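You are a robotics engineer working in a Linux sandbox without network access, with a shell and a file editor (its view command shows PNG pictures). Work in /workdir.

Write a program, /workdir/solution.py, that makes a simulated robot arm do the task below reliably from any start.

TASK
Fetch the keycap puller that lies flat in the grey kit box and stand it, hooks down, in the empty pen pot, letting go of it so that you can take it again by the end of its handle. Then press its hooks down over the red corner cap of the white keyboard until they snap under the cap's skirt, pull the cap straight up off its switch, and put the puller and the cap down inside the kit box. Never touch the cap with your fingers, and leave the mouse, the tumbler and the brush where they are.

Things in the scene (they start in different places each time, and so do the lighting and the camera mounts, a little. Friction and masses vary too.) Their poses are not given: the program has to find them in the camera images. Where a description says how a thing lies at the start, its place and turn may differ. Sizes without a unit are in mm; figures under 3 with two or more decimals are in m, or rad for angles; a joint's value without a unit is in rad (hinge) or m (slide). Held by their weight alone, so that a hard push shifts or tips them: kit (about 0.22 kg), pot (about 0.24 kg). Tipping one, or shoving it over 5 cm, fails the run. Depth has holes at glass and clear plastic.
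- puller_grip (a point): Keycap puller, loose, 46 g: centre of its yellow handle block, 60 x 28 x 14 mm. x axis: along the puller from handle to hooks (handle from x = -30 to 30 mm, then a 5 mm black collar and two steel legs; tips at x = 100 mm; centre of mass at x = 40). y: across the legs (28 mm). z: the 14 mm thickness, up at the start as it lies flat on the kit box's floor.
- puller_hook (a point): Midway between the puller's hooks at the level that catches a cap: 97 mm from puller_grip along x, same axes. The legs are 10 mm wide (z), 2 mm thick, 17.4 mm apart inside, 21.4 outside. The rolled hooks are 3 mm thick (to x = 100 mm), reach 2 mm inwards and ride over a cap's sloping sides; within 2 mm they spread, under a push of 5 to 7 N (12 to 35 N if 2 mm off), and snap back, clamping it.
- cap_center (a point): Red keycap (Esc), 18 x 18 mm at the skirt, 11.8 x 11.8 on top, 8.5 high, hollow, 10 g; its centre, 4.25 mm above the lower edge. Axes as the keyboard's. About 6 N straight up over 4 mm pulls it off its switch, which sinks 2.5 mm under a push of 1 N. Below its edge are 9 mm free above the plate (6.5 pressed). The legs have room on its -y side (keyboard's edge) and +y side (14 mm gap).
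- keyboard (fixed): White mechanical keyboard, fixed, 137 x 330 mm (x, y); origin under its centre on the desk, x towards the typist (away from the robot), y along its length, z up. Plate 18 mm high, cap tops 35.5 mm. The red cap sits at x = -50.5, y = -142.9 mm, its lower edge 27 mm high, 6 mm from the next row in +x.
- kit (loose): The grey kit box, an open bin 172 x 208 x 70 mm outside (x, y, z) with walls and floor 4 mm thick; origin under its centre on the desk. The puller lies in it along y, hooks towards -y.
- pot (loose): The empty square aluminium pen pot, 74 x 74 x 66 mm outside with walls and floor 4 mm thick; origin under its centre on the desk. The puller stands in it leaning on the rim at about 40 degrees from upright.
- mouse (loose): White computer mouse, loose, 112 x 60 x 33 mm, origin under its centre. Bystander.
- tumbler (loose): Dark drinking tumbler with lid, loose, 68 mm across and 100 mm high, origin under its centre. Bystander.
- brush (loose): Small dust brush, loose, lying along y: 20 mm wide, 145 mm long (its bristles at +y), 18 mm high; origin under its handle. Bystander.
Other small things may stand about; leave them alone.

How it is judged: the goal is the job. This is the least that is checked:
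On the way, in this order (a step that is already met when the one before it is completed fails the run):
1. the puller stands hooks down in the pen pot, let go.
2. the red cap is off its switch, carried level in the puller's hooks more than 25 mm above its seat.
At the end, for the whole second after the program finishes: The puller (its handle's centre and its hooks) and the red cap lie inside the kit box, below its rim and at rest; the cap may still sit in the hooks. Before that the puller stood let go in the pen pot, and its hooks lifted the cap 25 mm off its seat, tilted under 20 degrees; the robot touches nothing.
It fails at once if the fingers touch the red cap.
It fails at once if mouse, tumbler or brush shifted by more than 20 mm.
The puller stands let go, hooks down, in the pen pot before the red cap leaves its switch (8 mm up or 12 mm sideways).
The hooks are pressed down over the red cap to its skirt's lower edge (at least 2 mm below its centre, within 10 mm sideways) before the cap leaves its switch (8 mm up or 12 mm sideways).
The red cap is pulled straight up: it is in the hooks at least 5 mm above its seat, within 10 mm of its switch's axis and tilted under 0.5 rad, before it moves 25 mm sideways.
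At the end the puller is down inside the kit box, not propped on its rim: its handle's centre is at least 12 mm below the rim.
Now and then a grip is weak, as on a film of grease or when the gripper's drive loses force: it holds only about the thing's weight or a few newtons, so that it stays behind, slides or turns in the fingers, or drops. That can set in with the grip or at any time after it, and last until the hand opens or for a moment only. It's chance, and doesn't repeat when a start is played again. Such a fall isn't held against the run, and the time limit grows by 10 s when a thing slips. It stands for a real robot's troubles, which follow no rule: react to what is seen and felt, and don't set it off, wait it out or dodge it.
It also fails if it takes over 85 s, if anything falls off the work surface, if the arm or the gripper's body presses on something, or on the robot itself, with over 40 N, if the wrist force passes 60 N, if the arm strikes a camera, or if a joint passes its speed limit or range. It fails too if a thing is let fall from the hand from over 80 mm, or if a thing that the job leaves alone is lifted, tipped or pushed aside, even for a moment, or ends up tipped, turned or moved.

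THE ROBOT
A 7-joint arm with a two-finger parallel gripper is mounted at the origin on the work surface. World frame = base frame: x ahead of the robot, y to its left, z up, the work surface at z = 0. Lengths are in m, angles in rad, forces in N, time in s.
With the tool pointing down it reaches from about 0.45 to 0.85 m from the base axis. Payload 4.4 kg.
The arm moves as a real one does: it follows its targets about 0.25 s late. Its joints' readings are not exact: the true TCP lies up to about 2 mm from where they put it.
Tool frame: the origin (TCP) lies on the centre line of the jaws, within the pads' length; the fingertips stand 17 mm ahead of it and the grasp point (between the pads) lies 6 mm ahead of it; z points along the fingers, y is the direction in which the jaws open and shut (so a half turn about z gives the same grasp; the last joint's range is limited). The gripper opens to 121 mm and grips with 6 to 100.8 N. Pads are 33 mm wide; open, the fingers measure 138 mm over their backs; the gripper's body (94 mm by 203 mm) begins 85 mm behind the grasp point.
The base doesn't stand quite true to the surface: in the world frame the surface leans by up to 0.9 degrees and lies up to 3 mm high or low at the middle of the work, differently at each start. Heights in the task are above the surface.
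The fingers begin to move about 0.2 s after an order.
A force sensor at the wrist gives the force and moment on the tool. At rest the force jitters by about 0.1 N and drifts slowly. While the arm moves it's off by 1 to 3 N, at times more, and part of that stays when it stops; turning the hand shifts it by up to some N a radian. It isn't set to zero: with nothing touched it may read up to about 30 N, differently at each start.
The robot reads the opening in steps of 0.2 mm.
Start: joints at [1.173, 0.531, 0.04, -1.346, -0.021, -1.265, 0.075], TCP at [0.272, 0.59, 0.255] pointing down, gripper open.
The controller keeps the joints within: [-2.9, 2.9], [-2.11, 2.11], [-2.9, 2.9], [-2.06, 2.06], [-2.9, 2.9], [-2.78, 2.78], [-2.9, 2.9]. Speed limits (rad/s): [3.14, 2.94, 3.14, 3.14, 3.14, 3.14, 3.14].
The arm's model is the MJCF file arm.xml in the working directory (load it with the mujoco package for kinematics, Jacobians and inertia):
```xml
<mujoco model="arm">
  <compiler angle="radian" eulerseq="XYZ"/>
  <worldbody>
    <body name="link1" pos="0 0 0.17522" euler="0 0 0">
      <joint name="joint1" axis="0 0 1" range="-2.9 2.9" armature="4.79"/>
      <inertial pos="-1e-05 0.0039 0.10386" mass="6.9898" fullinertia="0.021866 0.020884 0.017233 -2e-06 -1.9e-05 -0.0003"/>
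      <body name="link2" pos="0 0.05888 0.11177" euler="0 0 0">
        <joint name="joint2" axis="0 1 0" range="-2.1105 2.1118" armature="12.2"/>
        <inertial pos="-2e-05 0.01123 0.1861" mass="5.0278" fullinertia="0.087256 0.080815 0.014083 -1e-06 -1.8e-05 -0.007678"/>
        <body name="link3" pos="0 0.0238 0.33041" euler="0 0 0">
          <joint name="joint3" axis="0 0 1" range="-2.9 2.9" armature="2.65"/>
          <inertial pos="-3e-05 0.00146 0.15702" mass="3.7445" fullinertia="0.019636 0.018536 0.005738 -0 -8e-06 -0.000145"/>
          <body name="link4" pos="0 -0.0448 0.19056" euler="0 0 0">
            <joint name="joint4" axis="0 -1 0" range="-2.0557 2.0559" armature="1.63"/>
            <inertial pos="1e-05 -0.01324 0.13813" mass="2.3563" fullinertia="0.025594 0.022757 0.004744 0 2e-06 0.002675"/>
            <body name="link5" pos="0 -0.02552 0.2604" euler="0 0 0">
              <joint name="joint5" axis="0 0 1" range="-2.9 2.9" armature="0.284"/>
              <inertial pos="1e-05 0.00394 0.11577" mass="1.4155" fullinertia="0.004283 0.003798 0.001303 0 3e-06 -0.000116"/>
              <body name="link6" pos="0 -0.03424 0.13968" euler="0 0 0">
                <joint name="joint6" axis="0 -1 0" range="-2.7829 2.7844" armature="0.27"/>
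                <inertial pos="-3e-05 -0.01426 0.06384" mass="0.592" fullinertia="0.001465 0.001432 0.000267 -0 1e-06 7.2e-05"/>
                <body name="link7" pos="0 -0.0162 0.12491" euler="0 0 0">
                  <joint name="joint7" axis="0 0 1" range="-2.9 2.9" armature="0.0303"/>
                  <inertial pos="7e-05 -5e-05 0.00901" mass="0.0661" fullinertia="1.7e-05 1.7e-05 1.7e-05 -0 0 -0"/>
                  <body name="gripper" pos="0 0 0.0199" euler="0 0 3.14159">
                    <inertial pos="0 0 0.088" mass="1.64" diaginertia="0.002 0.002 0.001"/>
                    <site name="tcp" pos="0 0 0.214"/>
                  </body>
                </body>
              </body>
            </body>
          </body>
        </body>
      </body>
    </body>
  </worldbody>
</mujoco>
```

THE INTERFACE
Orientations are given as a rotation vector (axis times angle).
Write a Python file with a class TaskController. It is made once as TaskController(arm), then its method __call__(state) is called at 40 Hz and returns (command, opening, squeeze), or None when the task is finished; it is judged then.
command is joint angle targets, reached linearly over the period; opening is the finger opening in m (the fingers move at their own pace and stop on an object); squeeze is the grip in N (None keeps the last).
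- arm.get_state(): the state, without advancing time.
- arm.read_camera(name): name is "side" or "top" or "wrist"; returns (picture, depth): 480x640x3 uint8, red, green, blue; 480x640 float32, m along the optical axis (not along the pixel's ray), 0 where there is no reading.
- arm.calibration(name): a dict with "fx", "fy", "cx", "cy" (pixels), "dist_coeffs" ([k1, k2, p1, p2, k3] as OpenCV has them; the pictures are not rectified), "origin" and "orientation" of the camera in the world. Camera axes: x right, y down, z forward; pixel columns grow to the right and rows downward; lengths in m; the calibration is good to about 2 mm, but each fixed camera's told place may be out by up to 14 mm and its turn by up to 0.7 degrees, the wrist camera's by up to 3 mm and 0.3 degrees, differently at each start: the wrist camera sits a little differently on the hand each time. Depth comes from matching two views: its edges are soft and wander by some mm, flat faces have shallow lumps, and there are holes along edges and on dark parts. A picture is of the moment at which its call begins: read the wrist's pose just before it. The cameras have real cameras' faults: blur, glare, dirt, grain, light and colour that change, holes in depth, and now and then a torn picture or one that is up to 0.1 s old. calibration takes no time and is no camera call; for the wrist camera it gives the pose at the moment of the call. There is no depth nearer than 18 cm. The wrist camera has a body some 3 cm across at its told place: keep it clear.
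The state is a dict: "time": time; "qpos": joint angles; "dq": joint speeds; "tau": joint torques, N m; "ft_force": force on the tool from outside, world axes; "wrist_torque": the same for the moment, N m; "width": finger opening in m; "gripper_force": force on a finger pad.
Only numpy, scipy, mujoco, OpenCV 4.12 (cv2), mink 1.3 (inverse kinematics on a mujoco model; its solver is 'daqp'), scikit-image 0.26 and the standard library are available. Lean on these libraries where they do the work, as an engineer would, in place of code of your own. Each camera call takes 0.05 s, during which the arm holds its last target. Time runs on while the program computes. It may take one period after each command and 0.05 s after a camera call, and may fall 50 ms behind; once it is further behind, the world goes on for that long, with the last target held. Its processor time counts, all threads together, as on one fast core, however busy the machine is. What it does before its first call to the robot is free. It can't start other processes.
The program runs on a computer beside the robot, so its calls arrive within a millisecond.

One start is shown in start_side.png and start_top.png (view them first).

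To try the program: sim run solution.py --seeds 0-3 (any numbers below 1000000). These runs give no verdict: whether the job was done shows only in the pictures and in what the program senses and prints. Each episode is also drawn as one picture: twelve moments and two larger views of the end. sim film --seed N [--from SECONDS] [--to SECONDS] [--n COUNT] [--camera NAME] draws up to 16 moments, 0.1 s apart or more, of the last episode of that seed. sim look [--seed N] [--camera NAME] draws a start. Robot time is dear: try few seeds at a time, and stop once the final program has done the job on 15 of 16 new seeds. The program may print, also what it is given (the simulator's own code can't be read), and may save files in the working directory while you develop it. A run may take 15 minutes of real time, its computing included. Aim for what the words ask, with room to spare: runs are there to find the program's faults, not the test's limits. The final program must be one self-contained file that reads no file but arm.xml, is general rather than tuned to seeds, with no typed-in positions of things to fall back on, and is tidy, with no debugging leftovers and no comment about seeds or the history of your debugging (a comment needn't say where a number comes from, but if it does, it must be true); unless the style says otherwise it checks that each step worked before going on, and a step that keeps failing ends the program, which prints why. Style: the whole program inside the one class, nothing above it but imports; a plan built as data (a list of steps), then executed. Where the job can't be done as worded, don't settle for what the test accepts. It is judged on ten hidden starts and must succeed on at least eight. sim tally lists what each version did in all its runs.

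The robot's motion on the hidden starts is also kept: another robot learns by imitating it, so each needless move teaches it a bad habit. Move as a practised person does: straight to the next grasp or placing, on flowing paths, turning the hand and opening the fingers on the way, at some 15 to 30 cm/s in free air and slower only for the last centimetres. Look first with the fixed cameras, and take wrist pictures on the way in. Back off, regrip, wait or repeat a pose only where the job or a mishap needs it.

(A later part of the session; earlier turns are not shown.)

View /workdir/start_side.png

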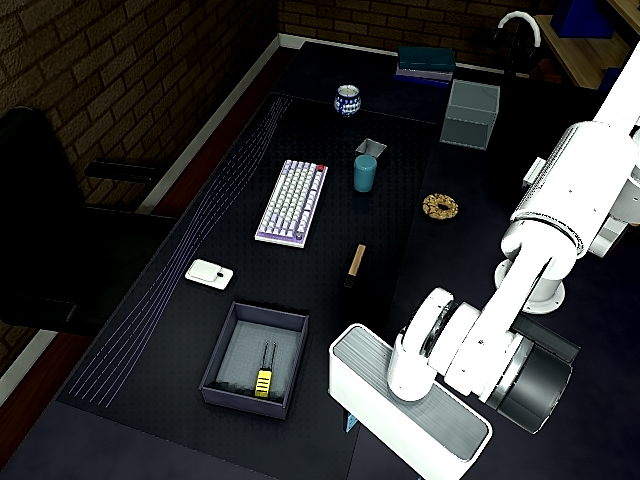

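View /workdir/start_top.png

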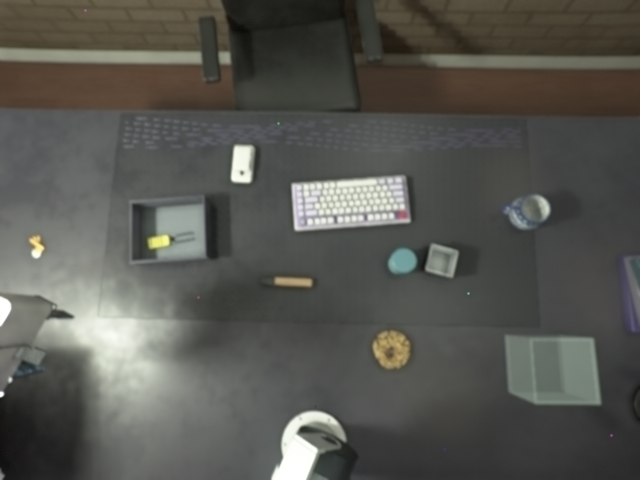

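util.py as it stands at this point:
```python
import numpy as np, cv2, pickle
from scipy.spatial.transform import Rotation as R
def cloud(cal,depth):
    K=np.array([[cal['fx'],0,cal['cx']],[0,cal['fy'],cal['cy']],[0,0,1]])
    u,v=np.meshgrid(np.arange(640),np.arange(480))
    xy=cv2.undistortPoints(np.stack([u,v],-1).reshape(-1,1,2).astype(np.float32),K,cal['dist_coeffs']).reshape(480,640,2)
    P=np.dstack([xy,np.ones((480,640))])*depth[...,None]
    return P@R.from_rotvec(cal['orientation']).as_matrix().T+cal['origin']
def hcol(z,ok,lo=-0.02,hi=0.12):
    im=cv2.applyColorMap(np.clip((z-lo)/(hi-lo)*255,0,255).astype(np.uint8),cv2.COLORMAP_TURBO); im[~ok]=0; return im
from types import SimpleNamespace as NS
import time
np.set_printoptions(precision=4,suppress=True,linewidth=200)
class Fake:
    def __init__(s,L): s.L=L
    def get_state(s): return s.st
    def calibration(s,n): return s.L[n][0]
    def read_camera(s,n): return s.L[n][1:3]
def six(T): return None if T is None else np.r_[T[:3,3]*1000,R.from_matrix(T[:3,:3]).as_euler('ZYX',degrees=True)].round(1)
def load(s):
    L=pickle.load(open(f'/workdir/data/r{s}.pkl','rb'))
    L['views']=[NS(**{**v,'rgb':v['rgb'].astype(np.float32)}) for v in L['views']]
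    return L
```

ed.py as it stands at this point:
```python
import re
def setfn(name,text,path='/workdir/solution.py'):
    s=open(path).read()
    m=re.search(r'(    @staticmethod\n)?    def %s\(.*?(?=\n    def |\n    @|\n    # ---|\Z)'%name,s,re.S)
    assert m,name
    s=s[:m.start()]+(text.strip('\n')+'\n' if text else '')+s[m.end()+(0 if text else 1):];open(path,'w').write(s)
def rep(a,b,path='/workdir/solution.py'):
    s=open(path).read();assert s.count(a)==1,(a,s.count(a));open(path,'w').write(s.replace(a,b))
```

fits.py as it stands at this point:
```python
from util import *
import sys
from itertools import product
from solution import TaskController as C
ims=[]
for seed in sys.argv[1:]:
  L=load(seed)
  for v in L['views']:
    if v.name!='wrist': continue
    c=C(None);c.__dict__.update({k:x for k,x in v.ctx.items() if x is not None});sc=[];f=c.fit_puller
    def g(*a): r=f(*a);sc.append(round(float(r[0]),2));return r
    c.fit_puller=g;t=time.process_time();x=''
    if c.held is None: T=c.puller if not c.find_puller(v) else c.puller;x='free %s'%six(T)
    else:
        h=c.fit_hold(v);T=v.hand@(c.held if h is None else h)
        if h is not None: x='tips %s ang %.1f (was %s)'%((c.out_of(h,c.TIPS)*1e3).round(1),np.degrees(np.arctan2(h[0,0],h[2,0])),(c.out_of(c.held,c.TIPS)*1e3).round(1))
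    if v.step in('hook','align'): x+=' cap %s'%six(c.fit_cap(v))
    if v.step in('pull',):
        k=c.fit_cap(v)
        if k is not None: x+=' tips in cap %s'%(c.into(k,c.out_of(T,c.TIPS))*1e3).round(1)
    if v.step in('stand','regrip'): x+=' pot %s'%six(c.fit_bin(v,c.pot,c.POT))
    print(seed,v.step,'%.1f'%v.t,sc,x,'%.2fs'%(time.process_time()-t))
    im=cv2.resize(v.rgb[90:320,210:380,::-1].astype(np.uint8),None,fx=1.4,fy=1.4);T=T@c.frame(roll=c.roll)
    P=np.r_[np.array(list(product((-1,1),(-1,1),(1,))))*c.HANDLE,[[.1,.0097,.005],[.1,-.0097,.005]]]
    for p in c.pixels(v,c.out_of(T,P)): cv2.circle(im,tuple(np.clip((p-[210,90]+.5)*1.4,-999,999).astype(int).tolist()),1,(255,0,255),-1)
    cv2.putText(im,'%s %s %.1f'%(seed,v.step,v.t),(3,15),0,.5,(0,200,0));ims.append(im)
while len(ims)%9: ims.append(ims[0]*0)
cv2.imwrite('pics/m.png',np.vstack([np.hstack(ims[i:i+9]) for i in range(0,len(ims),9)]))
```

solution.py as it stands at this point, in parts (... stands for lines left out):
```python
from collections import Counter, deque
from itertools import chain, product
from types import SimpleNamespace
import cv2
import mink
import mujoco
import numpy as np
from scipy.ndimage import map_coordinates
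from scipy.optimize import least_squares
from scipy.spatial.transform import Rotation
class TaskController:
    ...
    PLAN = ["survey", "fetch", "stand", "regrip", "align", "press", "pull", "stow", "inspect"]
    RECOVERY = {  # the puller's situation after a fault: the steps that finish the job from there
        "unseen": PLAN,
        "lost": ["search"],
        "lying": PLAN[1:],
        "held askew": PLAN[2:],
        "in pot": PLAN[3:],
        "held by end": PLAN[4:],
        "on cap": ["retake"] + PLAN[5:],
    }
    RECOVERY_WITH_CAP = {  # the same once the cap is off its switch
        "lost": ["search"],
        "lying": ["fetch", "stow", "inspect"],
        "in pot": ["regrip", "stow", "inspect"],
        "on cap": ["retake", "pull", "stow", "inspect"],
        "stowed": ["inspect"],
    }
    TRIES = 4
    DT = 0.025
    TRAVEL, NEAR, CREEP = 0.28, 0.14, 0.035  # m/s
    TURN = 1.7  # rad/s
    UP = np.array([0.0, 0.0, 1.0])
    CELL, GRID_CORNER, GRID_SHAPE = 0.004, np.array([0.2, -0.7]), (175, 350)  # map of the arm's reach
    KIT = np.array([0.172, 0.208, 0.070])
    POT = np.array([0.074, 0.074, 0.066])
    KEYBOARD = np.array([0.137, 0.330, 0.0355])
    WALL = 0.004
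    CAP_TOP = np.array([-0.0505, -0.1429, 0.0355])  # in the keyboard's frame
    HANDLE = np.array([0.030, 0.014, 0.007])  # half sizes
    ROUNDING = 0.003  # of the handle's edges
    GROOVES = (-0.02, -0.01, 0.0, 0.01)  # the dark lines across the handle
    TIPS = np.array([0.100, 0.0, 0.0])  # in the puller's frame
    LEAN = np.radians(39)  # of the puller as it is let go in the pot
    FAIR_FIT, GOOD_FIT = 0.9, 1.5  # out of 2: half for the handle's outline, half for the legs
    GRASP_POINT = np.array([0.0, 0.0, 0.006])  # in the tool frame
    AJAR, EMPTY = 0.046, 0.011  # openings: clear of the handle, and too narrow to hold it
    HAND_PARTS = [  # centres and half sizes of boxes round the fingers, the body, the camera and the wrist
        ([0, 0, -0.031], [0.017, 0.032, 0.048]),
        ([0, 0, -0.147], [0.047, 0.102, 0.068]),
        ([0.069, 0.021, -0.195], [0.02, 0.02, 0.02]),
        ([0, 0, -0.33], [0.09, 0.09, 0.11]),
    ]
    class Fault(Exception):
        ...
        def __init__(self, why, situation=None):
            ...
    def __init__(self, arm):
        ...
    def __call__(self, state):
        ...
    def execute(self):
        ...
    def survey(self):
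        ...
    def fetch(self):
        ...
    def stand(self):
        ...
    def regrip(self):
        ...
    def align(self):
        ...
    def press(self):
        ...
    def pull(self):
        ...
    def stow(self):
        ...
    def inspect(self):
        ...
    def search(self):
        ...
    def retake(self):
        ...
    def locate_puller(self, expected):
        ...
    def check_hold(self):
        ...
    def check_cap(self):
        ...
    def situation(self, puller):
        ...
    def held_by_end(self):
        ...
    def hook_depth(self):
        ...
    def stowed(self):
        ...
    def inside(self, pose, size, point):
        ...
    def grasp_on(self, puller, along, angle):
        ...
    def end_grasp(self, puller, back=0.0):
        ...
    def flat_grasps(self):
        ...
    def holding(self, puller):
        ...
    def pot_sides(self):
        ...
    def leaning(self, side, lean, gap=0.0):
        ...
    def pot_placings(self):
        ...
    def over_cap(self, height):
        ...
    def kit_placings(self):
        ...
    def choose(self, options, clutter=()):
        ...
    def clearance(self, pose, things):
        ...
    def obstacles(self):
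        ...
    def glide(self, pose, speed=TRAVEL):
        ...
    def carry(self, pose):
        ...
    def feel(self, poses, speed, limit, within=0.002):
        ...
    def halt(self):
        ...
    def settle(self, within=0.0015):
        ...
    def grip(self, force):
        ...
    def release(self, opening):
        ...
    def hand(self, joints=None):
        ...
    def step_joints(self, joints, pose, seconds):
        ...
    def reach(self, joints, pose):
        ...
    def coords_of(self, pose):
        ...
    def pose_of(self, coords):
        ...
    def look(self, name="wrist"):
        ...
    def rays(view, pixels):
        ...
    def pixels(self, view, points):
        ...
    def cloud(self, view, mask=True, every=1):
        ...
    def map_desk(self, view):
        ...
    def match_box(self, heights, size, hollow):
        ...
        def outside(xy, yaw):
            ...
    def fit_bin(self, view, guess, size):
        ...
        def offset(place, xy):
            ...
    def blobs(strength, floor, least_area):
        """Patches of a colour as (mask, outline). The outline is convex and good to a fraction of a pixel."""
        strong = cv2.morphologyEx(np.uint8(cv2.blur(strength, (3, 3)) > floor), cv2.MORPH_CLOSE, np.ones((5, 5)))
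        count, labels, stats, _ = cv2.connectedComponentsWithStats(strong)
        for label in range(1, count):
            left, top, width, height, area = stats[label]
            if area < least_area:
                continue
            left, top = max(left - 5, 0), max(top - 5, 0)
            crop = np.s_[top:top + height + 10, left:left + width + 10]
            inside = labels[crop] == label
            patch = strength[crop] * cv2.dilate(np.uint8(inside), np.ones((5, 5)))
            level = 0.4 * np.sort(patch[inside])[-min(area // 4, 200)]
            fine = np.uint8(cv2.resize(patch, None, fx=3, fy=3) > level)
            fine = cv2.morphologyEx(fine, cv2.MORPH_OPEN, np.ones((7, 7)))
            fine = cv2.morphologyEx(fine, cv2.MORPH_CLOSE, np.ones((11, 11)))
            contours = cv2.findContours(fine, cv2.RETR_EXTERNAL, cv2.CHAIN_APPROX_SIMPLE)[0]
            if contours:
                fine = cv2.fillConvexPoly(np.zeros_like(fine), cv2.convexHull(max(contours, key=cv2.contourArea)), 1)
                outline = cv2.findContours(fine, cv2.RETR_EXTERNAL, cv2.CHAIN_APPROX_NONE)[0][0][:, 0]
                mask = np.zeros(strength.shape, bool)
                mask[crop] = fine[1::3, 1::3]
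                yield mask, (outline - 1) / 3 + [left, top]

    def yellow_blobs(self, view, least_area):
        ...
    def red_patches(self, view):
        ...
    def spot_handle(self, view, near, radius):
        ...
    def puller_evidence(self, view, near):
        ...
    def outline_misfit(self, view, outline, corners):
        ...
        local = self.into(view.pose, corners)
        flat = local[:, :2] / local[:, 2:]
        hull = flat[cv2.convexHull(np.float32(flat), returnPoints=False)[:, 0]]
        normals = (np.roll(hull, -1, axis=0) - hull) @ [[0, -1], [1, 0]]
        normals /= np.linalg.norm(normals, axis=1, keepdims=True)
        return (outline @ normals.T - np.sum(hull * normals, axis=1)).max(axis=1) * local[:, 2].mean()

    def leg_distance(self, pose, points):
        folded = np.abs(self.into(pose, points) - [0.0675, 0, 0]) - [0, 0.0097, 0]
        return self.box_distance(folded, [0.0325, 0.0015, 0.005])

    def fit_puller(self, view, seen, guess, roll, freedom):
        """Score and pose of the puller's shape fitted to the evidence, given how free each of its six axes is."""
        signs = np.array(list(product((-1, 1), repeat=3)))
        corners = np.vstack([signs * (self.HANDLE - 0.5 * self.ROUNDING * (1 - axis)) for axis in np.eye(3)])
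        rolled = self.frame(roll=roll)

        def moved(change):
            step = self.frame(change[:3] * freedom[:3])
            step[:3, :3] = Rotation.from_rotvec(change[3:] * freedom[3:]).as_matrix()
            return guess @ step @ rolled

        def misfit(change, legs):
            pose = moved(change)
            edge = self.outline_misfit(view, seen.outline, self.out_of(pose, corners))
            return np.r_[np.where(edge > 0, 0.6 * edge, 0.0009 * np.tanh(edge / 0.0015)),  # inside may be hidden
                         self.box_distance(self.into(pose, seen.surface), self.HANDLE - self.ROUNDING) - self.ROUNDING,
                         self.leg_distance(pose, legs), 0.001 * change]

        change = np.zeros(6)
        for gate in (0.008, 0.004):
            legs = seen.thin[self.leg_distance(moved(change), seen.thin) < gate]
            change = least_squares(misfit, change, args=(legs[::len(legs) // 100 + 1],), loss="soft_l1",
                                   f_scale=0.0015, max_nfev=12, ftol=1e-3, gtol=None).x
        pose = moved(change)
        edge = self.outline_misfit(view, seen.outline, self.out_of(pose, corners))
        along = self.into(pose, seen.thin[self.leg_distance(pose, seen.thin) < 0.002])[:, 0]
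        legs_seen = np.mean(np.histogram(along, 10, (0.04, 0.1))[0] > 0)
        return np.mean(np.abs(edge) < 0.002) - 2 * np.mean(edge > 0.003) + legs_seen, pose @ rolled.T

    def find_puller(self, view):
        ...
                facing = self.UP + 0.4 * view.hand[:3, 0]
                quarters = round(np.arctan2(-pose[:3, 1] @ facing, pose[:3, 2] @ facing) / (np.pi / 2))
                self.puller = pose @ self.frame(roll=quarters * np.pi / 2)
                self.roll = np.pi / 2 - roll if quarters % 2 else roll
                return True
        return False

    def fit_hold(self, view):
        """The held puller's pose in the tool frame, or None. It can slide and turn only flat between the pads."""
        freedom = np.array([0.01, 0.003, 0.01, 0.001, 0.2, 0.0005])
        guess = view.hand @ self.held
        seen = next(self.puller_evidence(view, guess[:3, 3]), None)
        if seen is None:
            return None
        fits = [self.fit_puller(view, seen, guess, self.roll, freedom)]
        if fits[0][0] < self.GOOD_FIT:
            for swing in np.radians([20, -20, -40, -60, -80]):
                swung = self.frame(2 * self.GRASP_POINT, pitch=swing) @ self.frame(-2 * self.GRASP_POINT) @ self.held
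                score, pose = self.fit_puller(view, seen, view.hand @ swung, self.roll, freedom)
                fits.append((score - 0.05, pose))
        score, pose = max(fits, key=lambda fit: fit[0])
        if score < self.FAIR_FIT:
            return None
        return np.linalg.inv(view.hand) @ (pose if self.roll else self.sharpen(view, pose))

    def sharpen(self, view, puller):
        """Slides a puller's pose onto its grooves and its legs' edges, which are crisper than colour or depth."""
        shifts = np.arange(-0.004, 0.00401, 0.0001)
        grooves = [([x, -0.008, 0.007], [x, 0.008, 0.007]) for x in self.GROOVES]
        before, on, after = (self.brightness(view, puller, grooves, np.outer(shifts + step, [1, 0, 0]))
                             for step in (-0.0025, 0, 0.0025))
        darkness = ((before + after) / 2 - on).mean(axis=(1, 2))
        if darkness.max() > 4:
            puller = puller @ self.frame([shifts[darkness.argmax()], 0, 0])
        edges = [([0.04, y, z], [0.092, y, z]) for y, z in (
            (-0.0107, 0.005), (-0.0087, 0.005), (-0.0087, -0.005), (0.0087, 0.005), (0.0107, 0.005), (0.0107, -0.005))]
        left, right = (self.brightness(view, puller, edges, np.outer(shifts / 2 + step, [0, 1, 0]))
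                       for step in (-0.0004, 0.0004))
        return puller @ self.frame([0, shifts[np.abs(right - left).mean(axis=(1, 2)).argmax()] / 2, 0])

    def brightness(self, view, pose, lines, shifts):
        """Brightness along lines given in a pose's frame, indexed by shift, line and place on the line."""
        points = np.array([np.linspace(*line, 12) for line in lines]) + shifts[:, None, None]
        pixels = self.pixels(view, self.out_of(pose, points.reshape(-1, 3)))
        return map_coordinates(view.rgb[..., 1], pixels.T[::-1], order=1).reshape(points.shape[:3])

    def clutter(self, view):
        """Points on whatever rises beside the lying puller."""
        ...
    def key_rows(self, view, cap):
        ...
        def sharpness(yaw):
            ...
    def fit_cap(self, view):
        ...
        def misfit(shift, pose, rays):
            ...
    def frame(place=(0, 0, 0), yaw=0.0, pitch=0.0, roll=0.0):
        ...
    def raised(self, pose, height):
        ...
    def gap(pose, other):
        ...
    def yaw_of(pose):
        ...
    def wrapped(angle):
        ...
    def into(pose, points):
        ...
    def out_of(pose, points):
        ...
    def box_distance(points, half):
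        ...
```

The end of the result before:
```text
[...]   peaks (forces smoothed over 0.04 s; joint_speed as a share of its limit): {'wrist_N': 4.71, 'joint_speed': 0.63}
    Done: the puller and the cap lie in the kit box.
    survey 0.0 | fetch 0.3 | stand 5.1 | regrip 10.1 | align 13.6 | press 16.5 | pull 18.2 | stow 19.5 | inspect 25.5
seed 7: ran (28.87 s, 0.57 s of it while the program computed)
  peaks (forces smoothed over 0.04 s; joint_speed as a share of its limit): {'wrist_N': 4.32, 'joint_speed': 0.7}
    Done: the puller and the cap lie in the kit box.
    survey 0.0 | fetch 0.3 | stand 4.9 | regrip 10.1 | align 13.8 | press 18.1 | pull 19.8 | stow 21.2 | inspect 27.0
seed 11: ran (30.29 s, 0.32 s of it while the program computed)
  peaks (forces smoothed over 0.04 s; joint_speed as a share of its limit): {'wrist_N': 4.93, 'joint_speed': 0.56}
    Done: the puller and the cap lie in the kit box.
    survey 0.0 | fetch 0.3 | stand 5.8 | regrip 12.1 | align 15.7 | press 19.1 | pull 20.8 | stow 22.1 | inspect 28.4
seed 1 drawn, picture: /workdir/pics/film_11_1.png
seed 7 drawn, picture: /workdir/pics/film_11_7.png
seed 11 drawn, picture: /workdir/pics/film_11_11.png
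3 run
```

```bash
cd /workdir; python fits.py 1 7 11
```

View /workdir/pics/m.png

```text
1 fetch 2.7 [2.0] free [469.1 216.8  14.3 -89.8   1.2  -0.4] 0.03s
1 stand 7.9 [1.65] tips [92.1 -0.1 54.3] ang 69.5 (was [91.8  0.  52.8]) pot [ 523.7 -290.6    2.7   -6.6    0.     0. ] 0.05s
1 regrip 11.5 [1.68] free [ 527.3 -253.    83.2  -98.7   48.2    0.3] pot [ 525.5 -291.1    3.6   -8.     0.     0. ] 0.05s
1 align 15.5 [1.53] tips [ 41.1  -1.1 114.8] ang 20.7 (was [ 39.7  -0.1 114.1]) cap [ 671.5 -244.1   35.2    8.1    0.     0. ] 0.05s
1 align 16.4 [1.67] tips [ 39.8  -1.3 115. ] ang 20.0 (was [ 41.1  -1.1 114.8]) cap [ 671.4 -244.    34.7    8.     0.     0. ] 0.05s
1 press 18.2 [1.58] tips [ 41.5  -1.4 114.8] ang 21.0 (was [ 39.8  -1.3 115. ]) 0.03s
1 pull 19.1 [1.65] tips [ 40.8  -1.4 115. ] ang 20.5 (was [ 41.5  -1.4 114.8]) tips in cap [  0.7  -0.1 -12.7] 0.05s
1 stow 21.6 [1.56] tips [ 40.2  -1.4 114.2] ang 20.4 (was [ 40.8  -1.4 115. ]) 0.03s
1 inspect 26.1 [2.0] free [477.6 222.7  13.6 -87.3  -1.3  -3.9] 0.03s
7 fetch 2.5 [1.96] free [388.3 214.8  16.8  41.9   0.9   2.1] 0.03s
7 stand 7.7 [1.05, 0.88, 1.17, 0.6, 0.48, 0.42] tips [102.9  -1.1  39.4] ang 76.2 (was [108.2   0.    8.9]) pot [ 531.7 -252.3    0.6   16.9    0.     0. ] 0.16s
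7 regrip 11.6 [1.51] free [ 507.  -261.7   83.    20.4   47.6    1.1] pot [ 544.4 -245.8    0.4   18.3    0.     0. ] 0.06s
7 align 15.3 [1.34, 0.87, 1.12, 0.56, 0.52, 0.22] tips [ 41.3  -0.5 118.7] ang 20.2 (was [ 39.3  -1.1 114.3]) cap [589.9 -73.   37.8  -4.1   0.    0. ] 0.17s
7 align 16.3 [1.36, 1.53, 1.02, 0.77, 0.19, 0.18] tips [ 46.3   0.4 112.1] ang 23.4 (was [ 41.3  -0.5 118.7]) cap [590.4 -72.7  38.   -4.    0.    0. ] 0.15s
7 align 16.9 [1.52] tips [ 44.1  -0.1 116.6] ang 22.1 (was [ 46.3   0.4 112.1]) cap [591.  -72.4  37.6  -4.1   0.    0. ] 0.05s
7 align 17.4 [1.54] tips [ 40.3  -0.6 118.6] ang 19.9 (was [ 44.1  -0.1 116.6]) cap [591.4 -72.6  38.   -4.    0.    0. ] 0.05s
7 align 17.9 [1.35, 0.86, 1.52, 0.52, 0.2, 0.19] tips [ 43.5  -0.  115.8] ang 21.6 (was [ 40.3  -0.6 118.6]) cap [590.7 -72.5  37.8  -3.9   0.    0. ] 0.14s
7 press 19.8 [1.52] tips [ 41.   -0.3 117.9] ang 20.1 (was [ 43.5  -0.  115.8]) 0.03s
7 pull 20.7 [1.39, 0.55, 1.03, 1.53, 0.2, 0.17] tips [ 48.1   0.6 111. ] ang 24.5 (was [ 41.   -0.3 117.9]) tips in cap [ 2.5 -1.7 -7.4] 0.13s
7 stow 22.9 [1.53] tips [ 41.8  -0.2 118. ] ang 20.4 (was [ 48.1   0.6 111. ]) 0.03s
7 inspect 27.5 [1.98] free [416.7 293.2  18.2 -94.5   0.5   1.3] 0.02s
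11 fetch 3.0 [2.0] free [ 454.5  437.3    6.5 -131.7    1.5    1.5] 0.02s
11 stand 9.9 [1.67] tips [91.4 -0.2 53.2] ang 70.0 (was [91.6  0.  52.9]) pot [ 395.7 -428.4    0.2    3.     0.     0. ] 0.05s
11 regrip 13.5 [1.84] free [ 358.7 -427.6   79.3    3.1   48.3    0.6] pot [ 397.  -426.5   -1.     2.2    0.     0. ] 0.05s
11 align 17.8 [1.46, 1.12, 1.51, 0.54, 0.52, 0.21] tips [ 32.1   1.5 122.3] ang 16.1 (was [ 39.4  -0.2 114.3]) cap [530.8 -86.9  33.2  -7.9   0.    0. ] 0.15s
11 align 18.9 [1.38, 1.65, 1.65, 0.83, 0.4, 1.47] tips [ 31.6   1.6 120.1] ang 15.8 (was [ 32.1   1.5 122.3]) cap [530.7 -87.7  33.   -7.8   0.    0. ] 0.14s
11 press 20.8 [1.63] tips [ 31.2   1.5 120.4] ang 15.6 (was [ 31.6   1.6 120.1]) 0.03s
11 pull 21.7 [1.64] tips [ 31.7   1.4 120.2] ang 15.9 (was [ 31.2   1.5 120.4]) tips in cap [ -1.2  -1.  -11.5] 0.05s
11 stow 24.3 [1.64] tips [ 32.4   1.8 121.8] ang 16.2 (was [ 31.7   1.4 120.2]) 0.03s
11 inspect 28.9 [2.0] free [431.8 456.9   6.1 -90.5  -1.5   1.4] 0.03s
```

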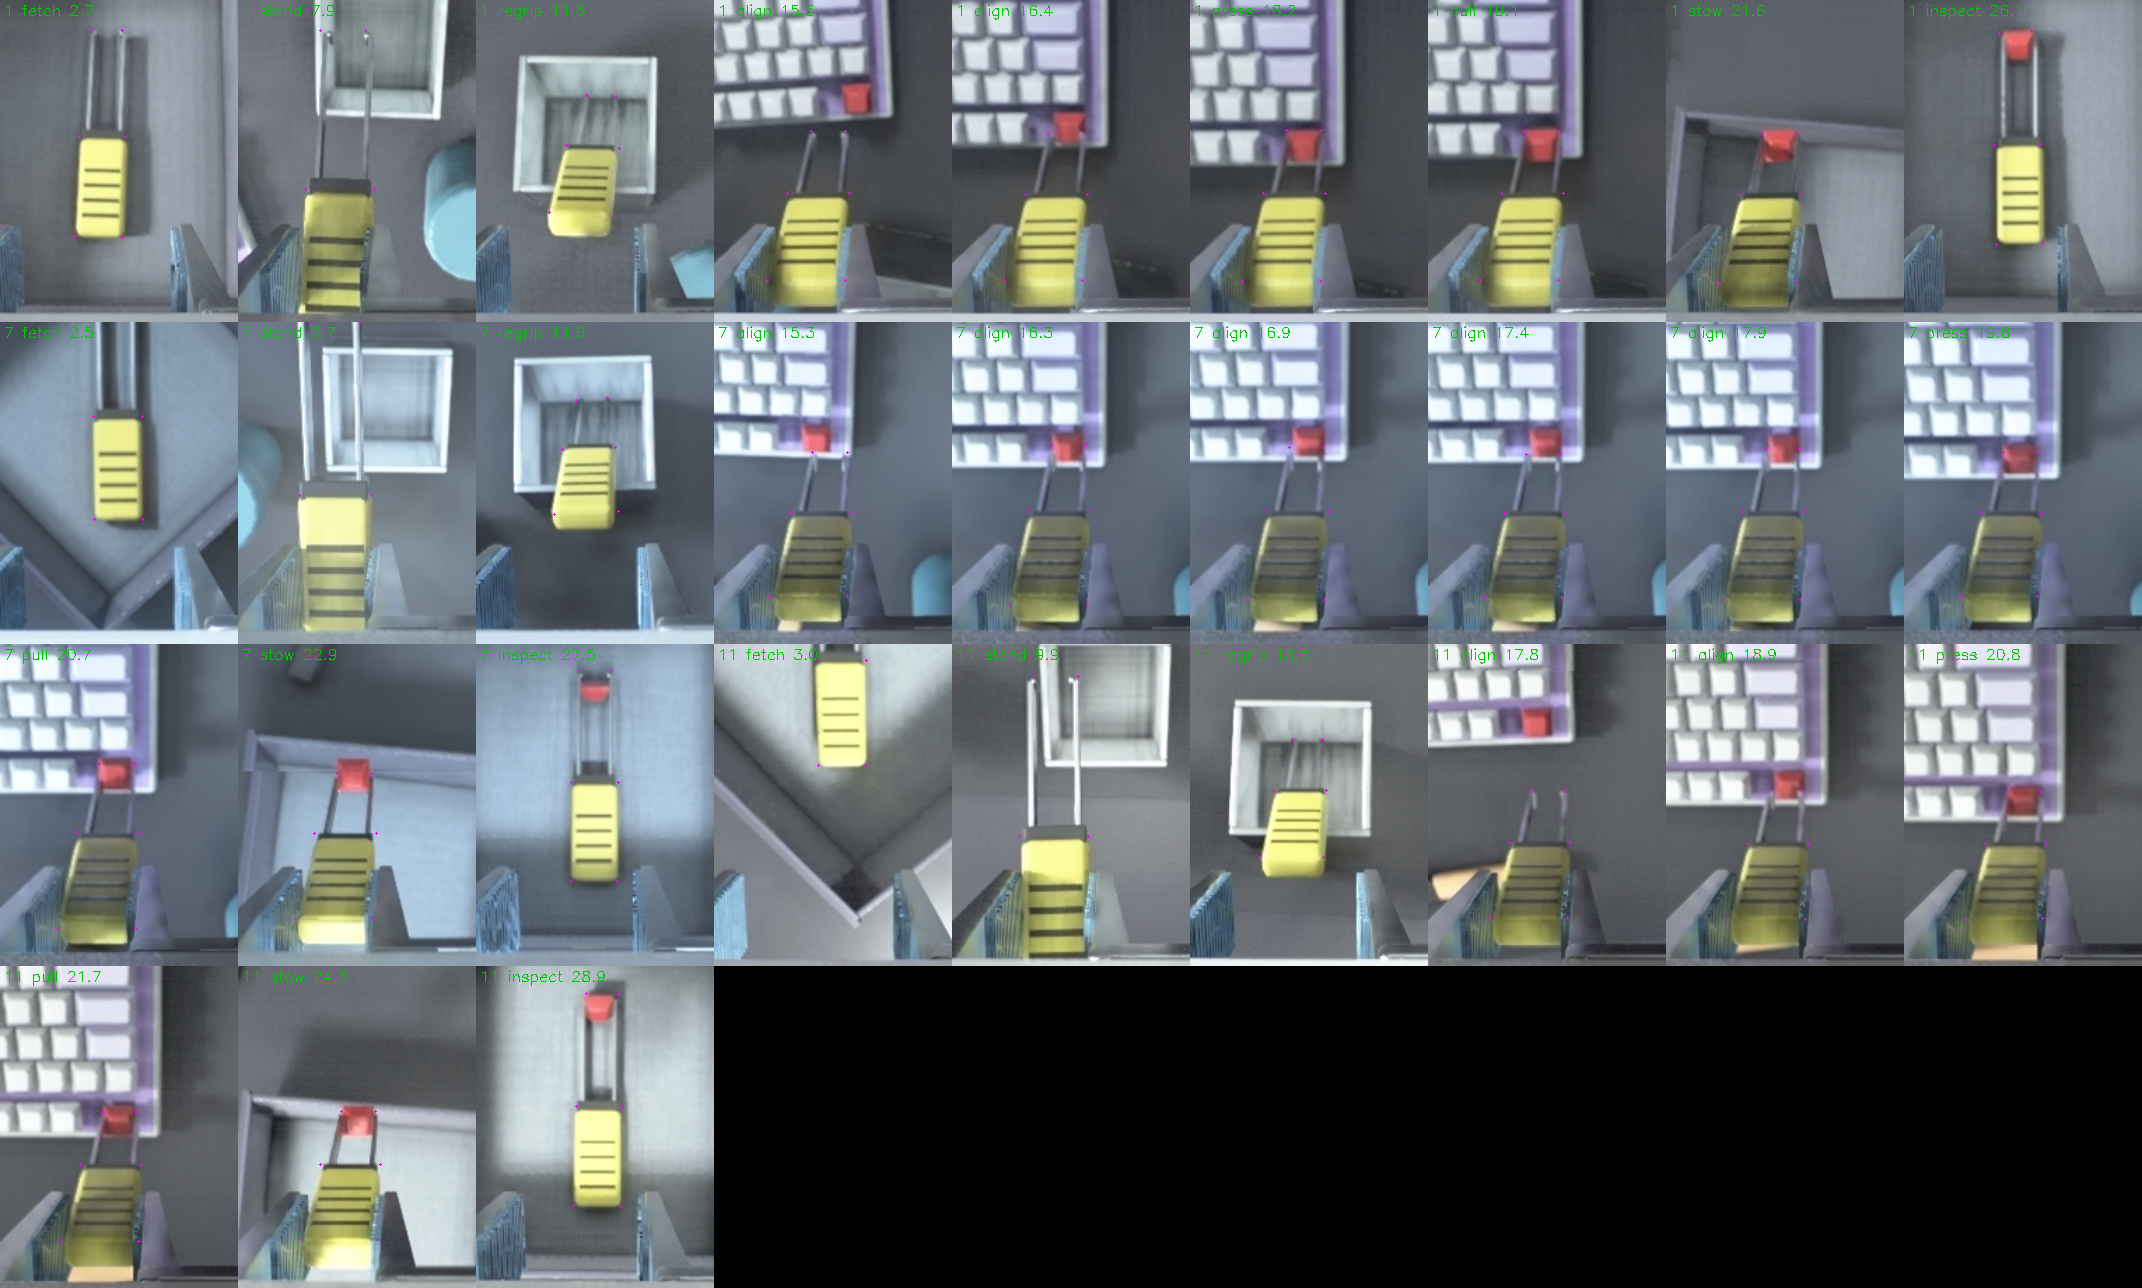

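```bash
cd /workdir; python - <<'E'
from util import *
from solution import TaskController as C
import sys
c=C(None);rows=[]
for s,i in((7,1),(7,4),(11,4),(0,11)):
    v=[v for v in load(s)['views'] if v.name=='wrist'][i];o=np.array([210,40]);k=2.4
    cr=lambda im:cv2.resize(np.ascontiguousarray(im[40:320,210:410]),None,fx=k,fy=k,interpolation=0)
    im=cr(v.rgb[...,::-1].astype(np.uint8))
    for m,ol in c.yellow_blobs(v,200): cv2.polylines(im,[((ol-o+.5)*k).astype(np.int32)],True,(255,0,255));P=c.cloud(v,cv2.erode(np.uint8(m),np.ones((5,5)))>0);print(s,len(P),P.std(0))
    P=c.into(v.hand,c.cloud(v));P=P[(abs(P[:,1])<.013)&(P[:,2]<.135)];pl=np.full((480,480,3),255,np.uint8)
    for p in P: cv2.circle(pl,(int(p[0]*3000+110),int(p[2]*3000+60)),0,(0,0,0),-1)
    rows.append(np.vstack([im,cr(hcol(v.depth,v.depth>0,.17,.36)),pl]))
cv2.imwrite('pics/m.png',np.hstack(rows))
E
```

View /workdir/pics/m.png

```text
7 1925 [0.007  0.0066 0.0013]
7 146 [0.0018 0.0029 0.0006]
7 28 [0.001  0.0009 0.0007]
7 0 [nan nan nan]
7 188 [0.002  0.0026 0.0009]
11 1197 [0.0011 0.0064 0.0105]
11 443 [0.0025 0.0037 0.0022]
0 5 [0.0005 0.0006 0.0007]
numpy/_core/_methods.py:222: RuntimeWarning: Degrees of freedom <= 0 for slice
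  ret = _var(a, axis=axis, dtype=dtype, out=out, ddof=ddof,
numpy/_core/_methods.py:180: RuntimeWarning: invalid value encountered in divide
  arrmean = um.true_divide(arrmean, div, out=arrmean,
numpy/_core/_methods.py:211: RuntimeWarning: invalid value encountered in divide
  ret = um.true_divide(
```

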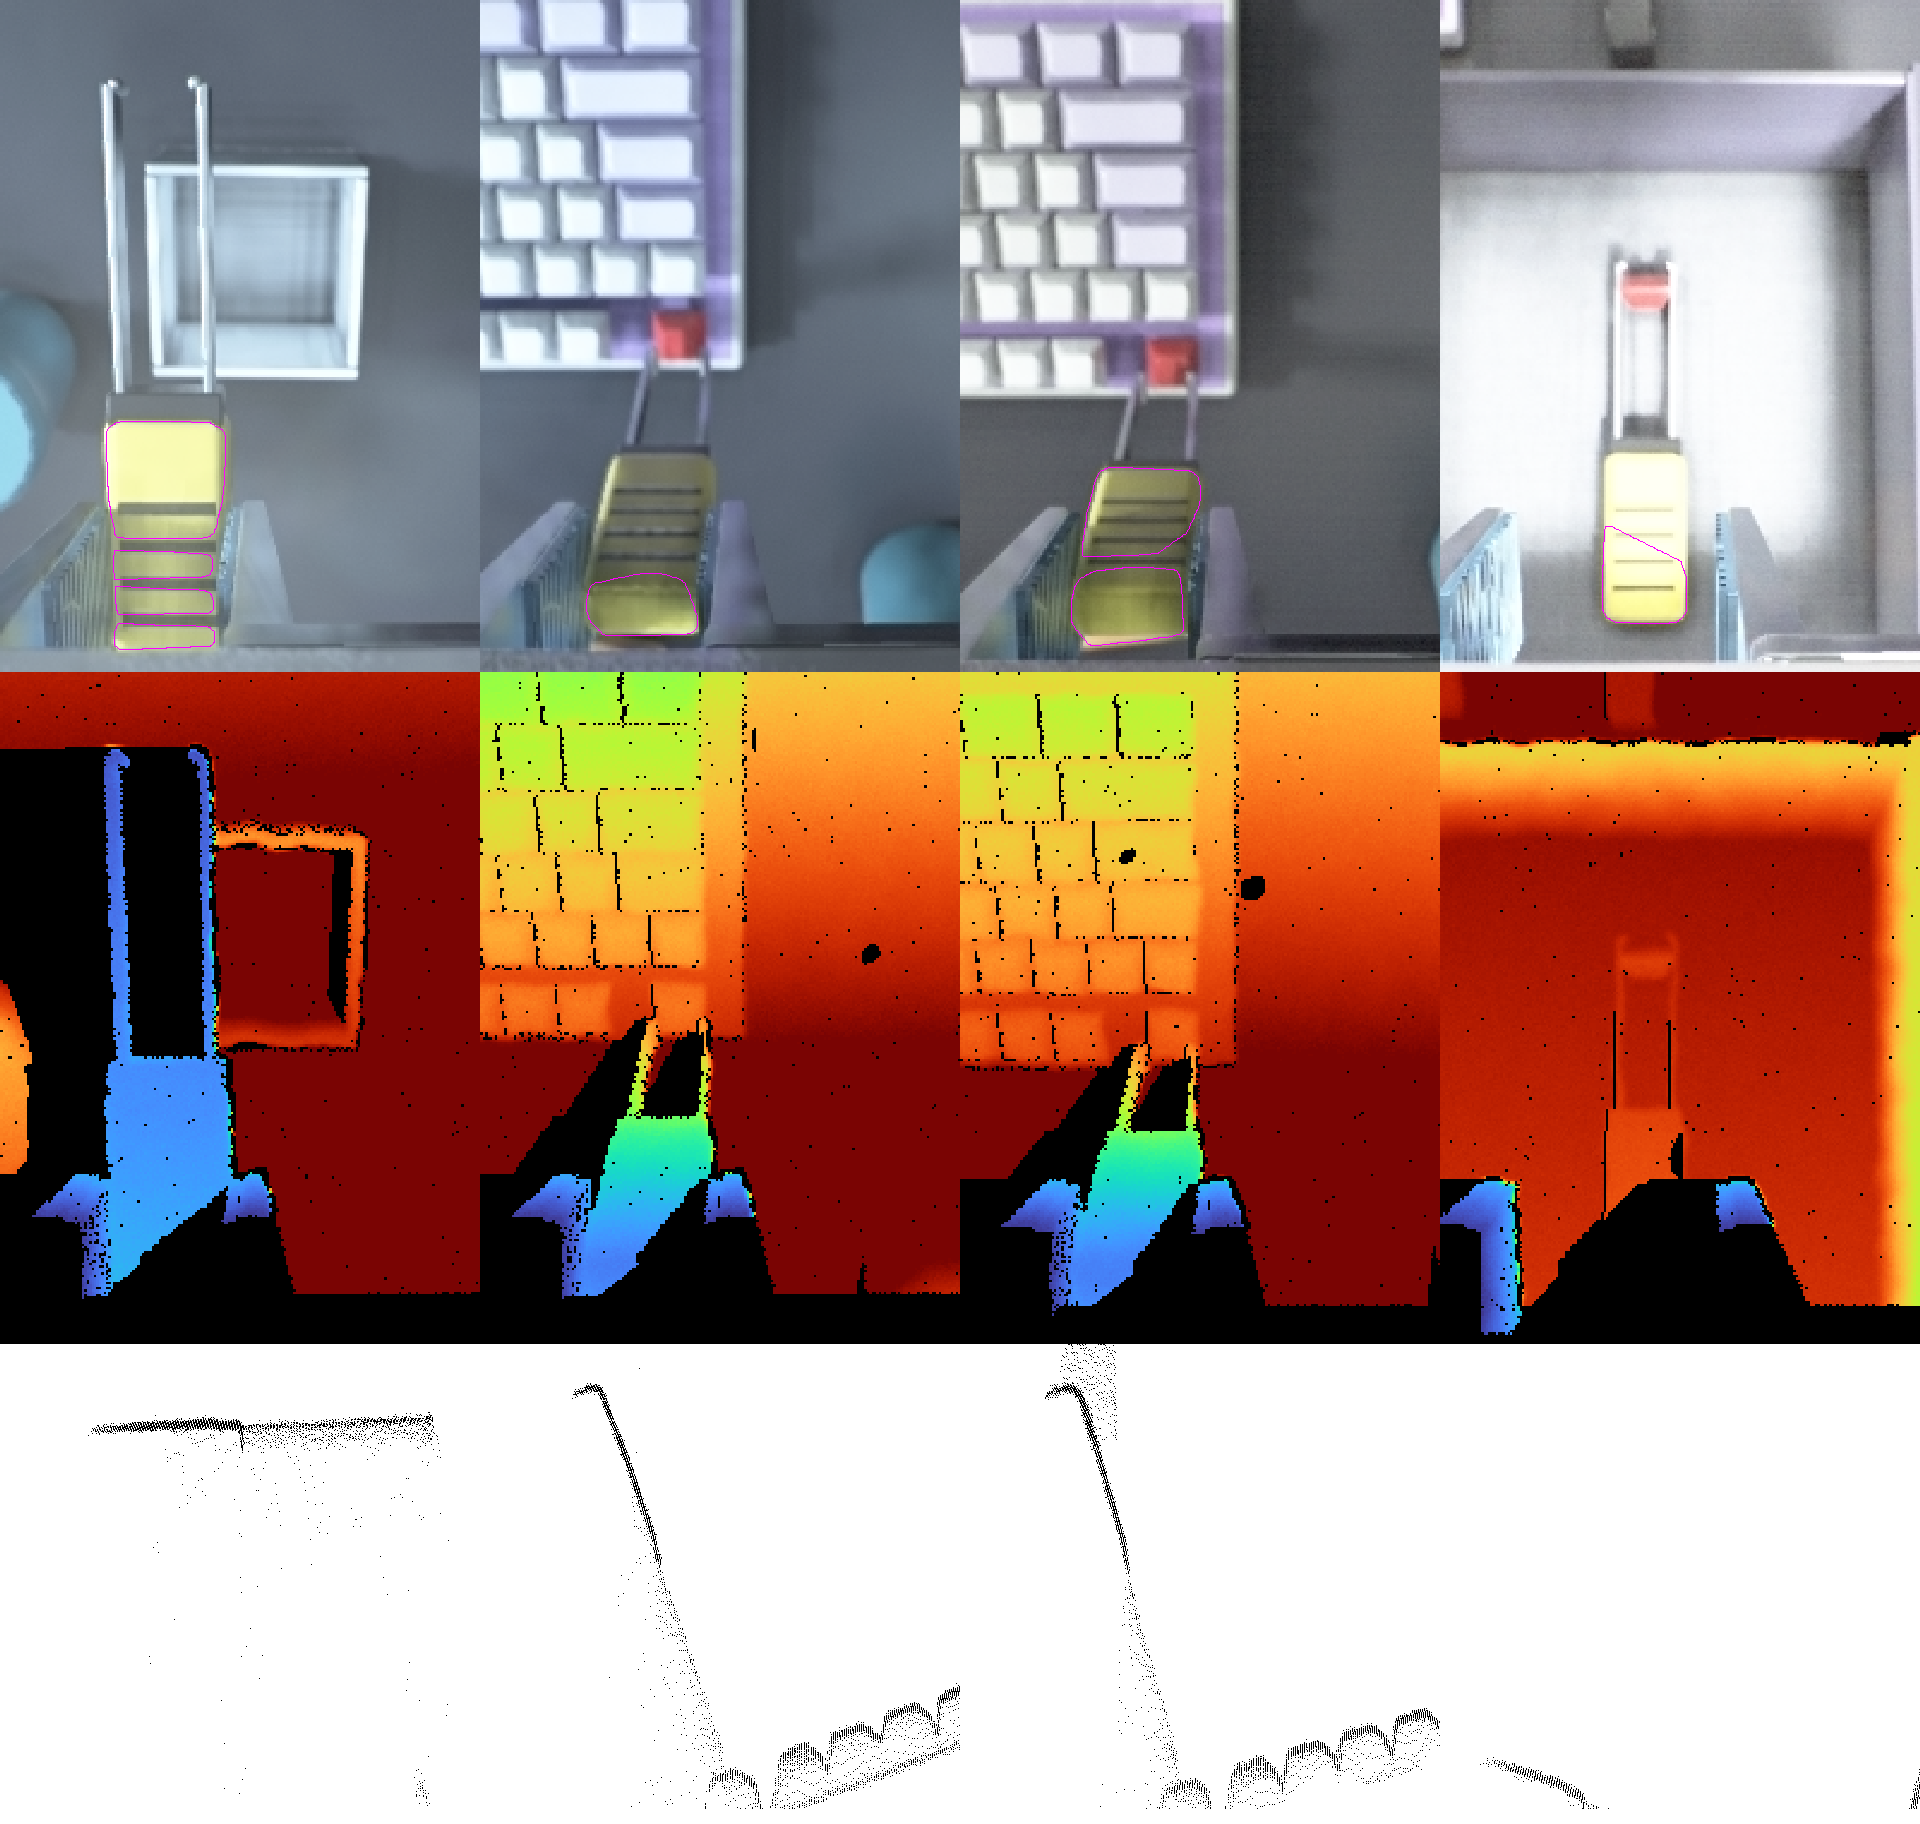

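```bash
cd /workdir; python - <<'E'
from ed import *
rep('''            level = 0.4 * np.sort(patch[inside])[-min(area // 4, 200)]
            fine = np.uint8(cv2.resize(patch, None, fx=3, fy=3) > level)
            fine = cv2.morphologyEx(fine, cv2.MORPH_OPEN, np.ones((7, 7)))
            fine = cv2.morphologyEx(fine, cv2.MORPH_CLOSE, np.ones((11, 11)))
            contours = cv2.findContours(fine, cv2.RETR_EXTERNAL, cv2.CHAIN_APPROX_SIMPLE)[0]
            if contours:
                fine = cv2.fillConvexPoly(np.zeros_like(fine), cv2.convexHull(max(contours, key=cv2.contourArea)), 1)
''','''            fine = np.uint8(cv2.resize(patch, None, fx=3, fy=3) > 0.45 * np.median(patch[inside]))
            fine = cv2.morphologyEx(fine, cv2.MORPH_OPEN, np.ones((7, 7)))
            if fine.any():
                cv2.fillConvexPoly(fine, cv2.convexHull(cv2.findNonZero(fine)), 1)
''')
rep("> floor), cv2.MORPH_CLOSE, np.ones((5, 5)))","> floor), cv2.MORPH_CLOSE, np.ones((7, 7)))")
setfn('fit_hold','''
    def fit_hold(self, view):
        """The held puller's pose in the tool frame, or None.

        It can only slide and turn flat between the pads, and in that plane its handle's face is a straight line.
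        """
        points = self.into(view.hand, self.cloud(view, view.depth < 0.3))
        points = points[np.abs(points[:, 1] - self.jaw_offset) < 0.0045][:, ::2] - self.GRASP_POINT[::2]
        points = points[np.linalg.norm(points, axis=1) < 0.07]
        if len(points) < 30:
            return None

        def line_at(angle):
            """The fullest line of points at an angle to the fingers, and how much length it covers."""
            across = points @ [np.cos(angle), -np.sin(angle)]
            counts, edges = np.histogram(across, 60, (-0.025, 0.035))
            on = np.abs(across - edges[np.argmax(counts[1:] + counts[:-1]) + 1]) < 0.0012
            filled = np.histogram(points[on] @ [np.sin(angle), np.cos(angle)], 70, (-0.07, 0.07))[0]
            return np.minimum(filled, 8).sum(), angle, on

        _, angle, on = max(map(line_at, np.radians(np.arange(-30, 125, 1.5))), key=lambda line: line[0])
        for _ in range(2):
            along, across = points @ [np.sin(angle), np.cos(angle)], points @ [np.cos(angle), -np.sin(angle)]
            collar = np.percentile(along[on], 99)
            face = on & (along < collar - 0.008) & (along > collar - 0.06)
            if face.sum() < 12:
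                return None
            slope, level = np.polyfit(along[face], across[face], 1)
            on = np.abs(across - level - slope * along + 0.0005) < 0.0018
            angle += slope
        axes = self.frame(self.GRASP_POINT + [0, self.jaw_offset, 0], 0, angle - np.pi / 2, np.pi)
        held = axes @ self.frame([collar - 0.0345, 0, level - self.HANDLE[1 if self.roll else 2]])
        if self.roll or angle < 0:
            return held
        return np.linalg.inv(view.hand) @ self.sharpen(view, view.hand @ held)
''')
rep('''        return np.mean(np.abs(edge) < 0.002) - 2 * np.mean(edge > 0.003) + legs_seen, pose @ rolled.T''','''        astray = np.mean(edge > 0.003) + np.mean(np.abs(self.handle_distance(pose, seen.surface)) > 0.0025)
        return np.mean(np.abs(edge) < 0.002) + legs_seen - 2 * astray, pose @ rolled.T''')
rep("self.box_distance(self.into(pose, seen.surface), self.HANDLE - self.ROUNDING) - self.ROUNDING,\n                         self.leg","self.handle_distance(pose, seen.surface), self.leg")
rep('''    def leg_distance''','''    def handle_distance(self, pose, points):
        return self.box_distance(self.into(pose, points), self.HANDLE - self.ROUNDING) - self.ROUNDING

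    def leg_distance''')
rep("    c.fit_puller=g;","    sh=c.sharpen\n    def g2(v,p): r=sh(v,p);sc.append(((np.linalg.inv(p)@r)[:2,3]*1e3).round(1).tolist());return r\n    c.sharpen=g2;c.fit_puller=g;",'fits.py')
E
python fits.py 0 1 7 11
```

```text
0 fetch 2.5 [1.84] free [498.3 275.1  17.6  86.4   2.5  -0.3] 0.04s
0 stand 8.3 [[0.3, -0.4]] tips [87.2  0.4 50.6] ang 70.6 (was [91.5  0.  53. ]) pot [ 483.7 -380.2    2.    -1.4    0.     0. ] 0.04s
0 stand 10.1 [[1.8, -0.3]] tips [87.7  0.3 50.5] ang 70.7 (was [91.5  0.  53. ]) pot [ 484.1 -378.     2.2   -2.4    0.     0. ] 0.24s
0 regrip 12.1 [0.82, 0.85, 1.0, -0.33, -0.61, 1.0] free [ 479.7 -417.1   80.8  -92.5  -47.7    1.7] pot [ 482.6 -379.6    1.2   -2.8    0.     0. ] 0.33s
0 hook 16.3 [[3.7, -0.6]] tips [ 36.1   0.6 116.7] ang 18.8 (was [ 39.4   0.  114.3]) cap [ 515.1 -174.    38.4   -7.7    0.     0. ] 0.04s
0 hook 17.2 [[3.6, -0.3]] tips [ 35.4   0.4 116.8] ang 18.4 (was [ 39.4   0.  114.3]) cap [ 515.5 -173.7   38.3   -7.7    0.     0. ] 0.09s
0 hook 17.5 [[3.4, -0.4]] tips [ 35.1   0.4 116.8] ang 18.2 (was [ 39.4   0.  114.3]) cap [ 515.6 -173.7   38.7   -7.7    0.     0. ] 0.11s
0 hook 20.7 [[4.0, -0.3]] tips [ 36.3   0.3 116.7] ang 18.9 (was [ 39.4   0.  114.3]) cap [ 515.7 -173.6   38.    -7.7    0.     0. ] 0.15s
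0 pull 22.5 [[3.3, -0.4]] tips [ 35.7   0.3 116.7] ang 18.6 (was [ 39.4   0.  114.3]) tips in cap [ -6.1  -0.9 -11.4] 0.15s
0 stow 25.3 [[3.0, -0.6]] tips [ 35.9   0.6 116.5] ang 18.7 (was [ 39.4   0.  114.3]) 0.04s
0 stow 28.6 [[1.3, -0.5]] tips [103.8   0.6  56.3] ang 64.0 (was [ 39.4   0.  114.3]) 0.14s
0 stow 30.4 [0.98, 0.07, -0.68, 0.98, 0.66, -0.42] free [508.7 333.6  18.7  79.9  -1.2   1.6] 0.38s
1 fetch 2.7 [1.99] free [469.1 216.7  14.2 -89.8   0.8  -1.4] 0.03s
1 stand 7.9 [[-0.2, 0.0]] tips [92.4 -0.  53.8] ang 69.9 (was [91.8  0.  52.8]) pot [ 523.7 -290.6    2.7   -6.6    0.     0. ] 0.04s
1 regrip 11.5 [1.99] free [ 528.1 -253.    83.4 -100.4   48.    -1.4] pot [ 525.5 -291.1    3.6   -8.     0.     0. ] 0.06s
1 align 15.5 [[2.3, 1.2]] tips [ 40.   -1.3 114.8] ang 20.1 (was [ 39.7  -0.1 114.1]) cap [ 671.6 -244.3   35.2    8.1    0.     0. ] 0.04s
1 align 16.4 [[2.8, 0.0]] tips [ 41.3  -1.1 114.7] ang 20.8 (was [ 41.1  -1.1 114.8]) cap [ 671.4 -244.1   34.7    8.     0.     0. ] 0.08s
1 press 18.2 [[2.7, 0.2]] tips [ 40.5  -1.5 115. ] ang 20.4 (was [ 39.8  -1.3 115. ]) 0.09s
1 pull 19.1 [[2.5, -0.2]] tips [ 41.5  -1.3 114.7] ang 21.0 (was [ 41.5  -1.4 114.8]) tips in cap [  1.6  -0.3 -12.7] 0.16s
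1 stow 21.6 [[1.4, -0.1]] tips [ 40.1  -1.3 114.1] ang 20.4 (was [ 40.8  -1.4 115. ]) 0.06s
1 inspect 26.1 [2.0] free [477.5 222.6  13.8 -87.3  -1.3  -2.4] 0.07s
7 fetch 2.5 [1.97] free [388.4 214.6  16.6  42.2   1.6   1.3] 0.04s
7 stand 7.7 [[0.0, 1.1]] tips [109.1  -1.1   9.3] ang 93.0 (was [108.2   0.    8.9]) pot [ 531.7 -252.3    0.6   16.9    0.     0. ] 0.04s
7 regrip 11.6 [1.41, 0.75, 1.46, -0.17, -0.36, -0.3] free [ 506.5 -259.2   82.6   14.7   47.1   -4.4] pot [ 544.4 -245.8    0.4   18.3    0.     0. ] 0.15s
7 align 15.3 [[2.8, -0.6]] tips [ 40.6  -0.5 118.5] ang 19.7 (was [ 39.3  -1.1 114.3]) cap [590.2 -72.9  37.7  -4.1   0.    0. ] 0.04s
7 align 16.3 [[2.2, 0.1]] tips [ 40.3  -0.6 118. ] ang 19.7 (was [ 41.3  -0.5 118.7]) cap [590.8 -72.7  38.   -4.    0.    0. ] 0.10s
7 align 16.9 [[1.8, 0.9]] tips [ 40.7  -0.5 117.4] ang 20.0 (was [ 46.3   0.4 112.1]) cap [591.3 -72.6  37.6  -4.1   0.    0. ] 0.09s
7 align 17.4 [[1.6, 0.3]] tips [ 41.2  -0.4 117.2] ang 20.3 (was [ 44.1  -0.1 116.6]) cap [591.7 -72.7  38.   -4.    0.    0. ] 0.09s
7 align 17.9 [[2.1, -0.2]] tips [ 40.8  -0.4 117.9] ang 19.9 (was [ 40.3  -0.6 118.6]) cap [590.8 -72.5  37.8  -3.9   0.    0. ] 0.10s
7 press 19.8 [[2.1, 0.3]] tips [ 41.   -0.3 117.9] ang 20.1 (was [ 43.5  -0.  115.8]) 0.08s
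7 pull 20.7 [[2.0, 0.3]] tips [ 41.2  -0.6 117.6] ang 20.1 (was [ 41.   -0.3 117.9]) tips in cap [ -6.5  -0.7 -11.1] 0.14s
7 stow 22.9 [[2.7, 1.0]] tips [ 40.   -0.4 118.7] ang 19.5 (was [ 48.1   0.6 111. ]) 0.07s
7 inspect 27.5 [1.95] free [417.2 293.5  18.1 -94.6   0.4   3.8] 0.07s
11 fetch 3.0 [2.0] free [ 454.5  437.3    6.5 -131.7    1.5    1.5] 0.02s
11 stand 9.9 [[0.2, 1.0]] tips [91.8 -1.  52.4] ang 70.6 (was [91.6  0.  52.9]) pot [ 395.7 -428.4    0.2    3.     0.     0. ] 0.04s
11 regrip 13.5 [1.98] free [ 359.2 -427.7   78.9    3.4   48.3    1.6] pot [ 397.  -426.5   -1.     2.2    0.     0. ] 0.05s
11 align 17.8 [[4.0, -2.0]] tips [ 34.    1.8 121.4] ang 17.0 (was [ 39.4  -0.2 114.3]) cap [530.7 -87.   33.2  -7.9   0.    0. ] 0.04s
11 align 18.9 [[1.6, -0.0]] tips [ 31.2   1.5 120.3] ang 15.6 (was [ 32.1   1.5 122.3]) cap [530.9 -87.7  33.   -7.8   0.    0. ] 0.07s
11 press 20.8 [[2.1, 0.1]] tips [ 31.2   1.5 120.8] ang 15.6 (was [ 31.6   1.6 120.1]) 0.08s
11 pull 21.7 [[2.9, 0.1]] tips [ 31.8   1.4 120.7] ang 16.0 (was [ 31.2   1.5 120.4]) tips in cap [ -1.2  -1.  -11.9] 0.14s
11 stow 24.3 [[4.0, -0.4]] tips [ 33.4   1.9 121.3] ang 16.7 (was [ 31.7   1.4 120.2]) 0.05s
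11 inspect 28.9 [2.0] free [432.2 457.3   6.  -90.9  -1.8   3.8] 0.07s
```

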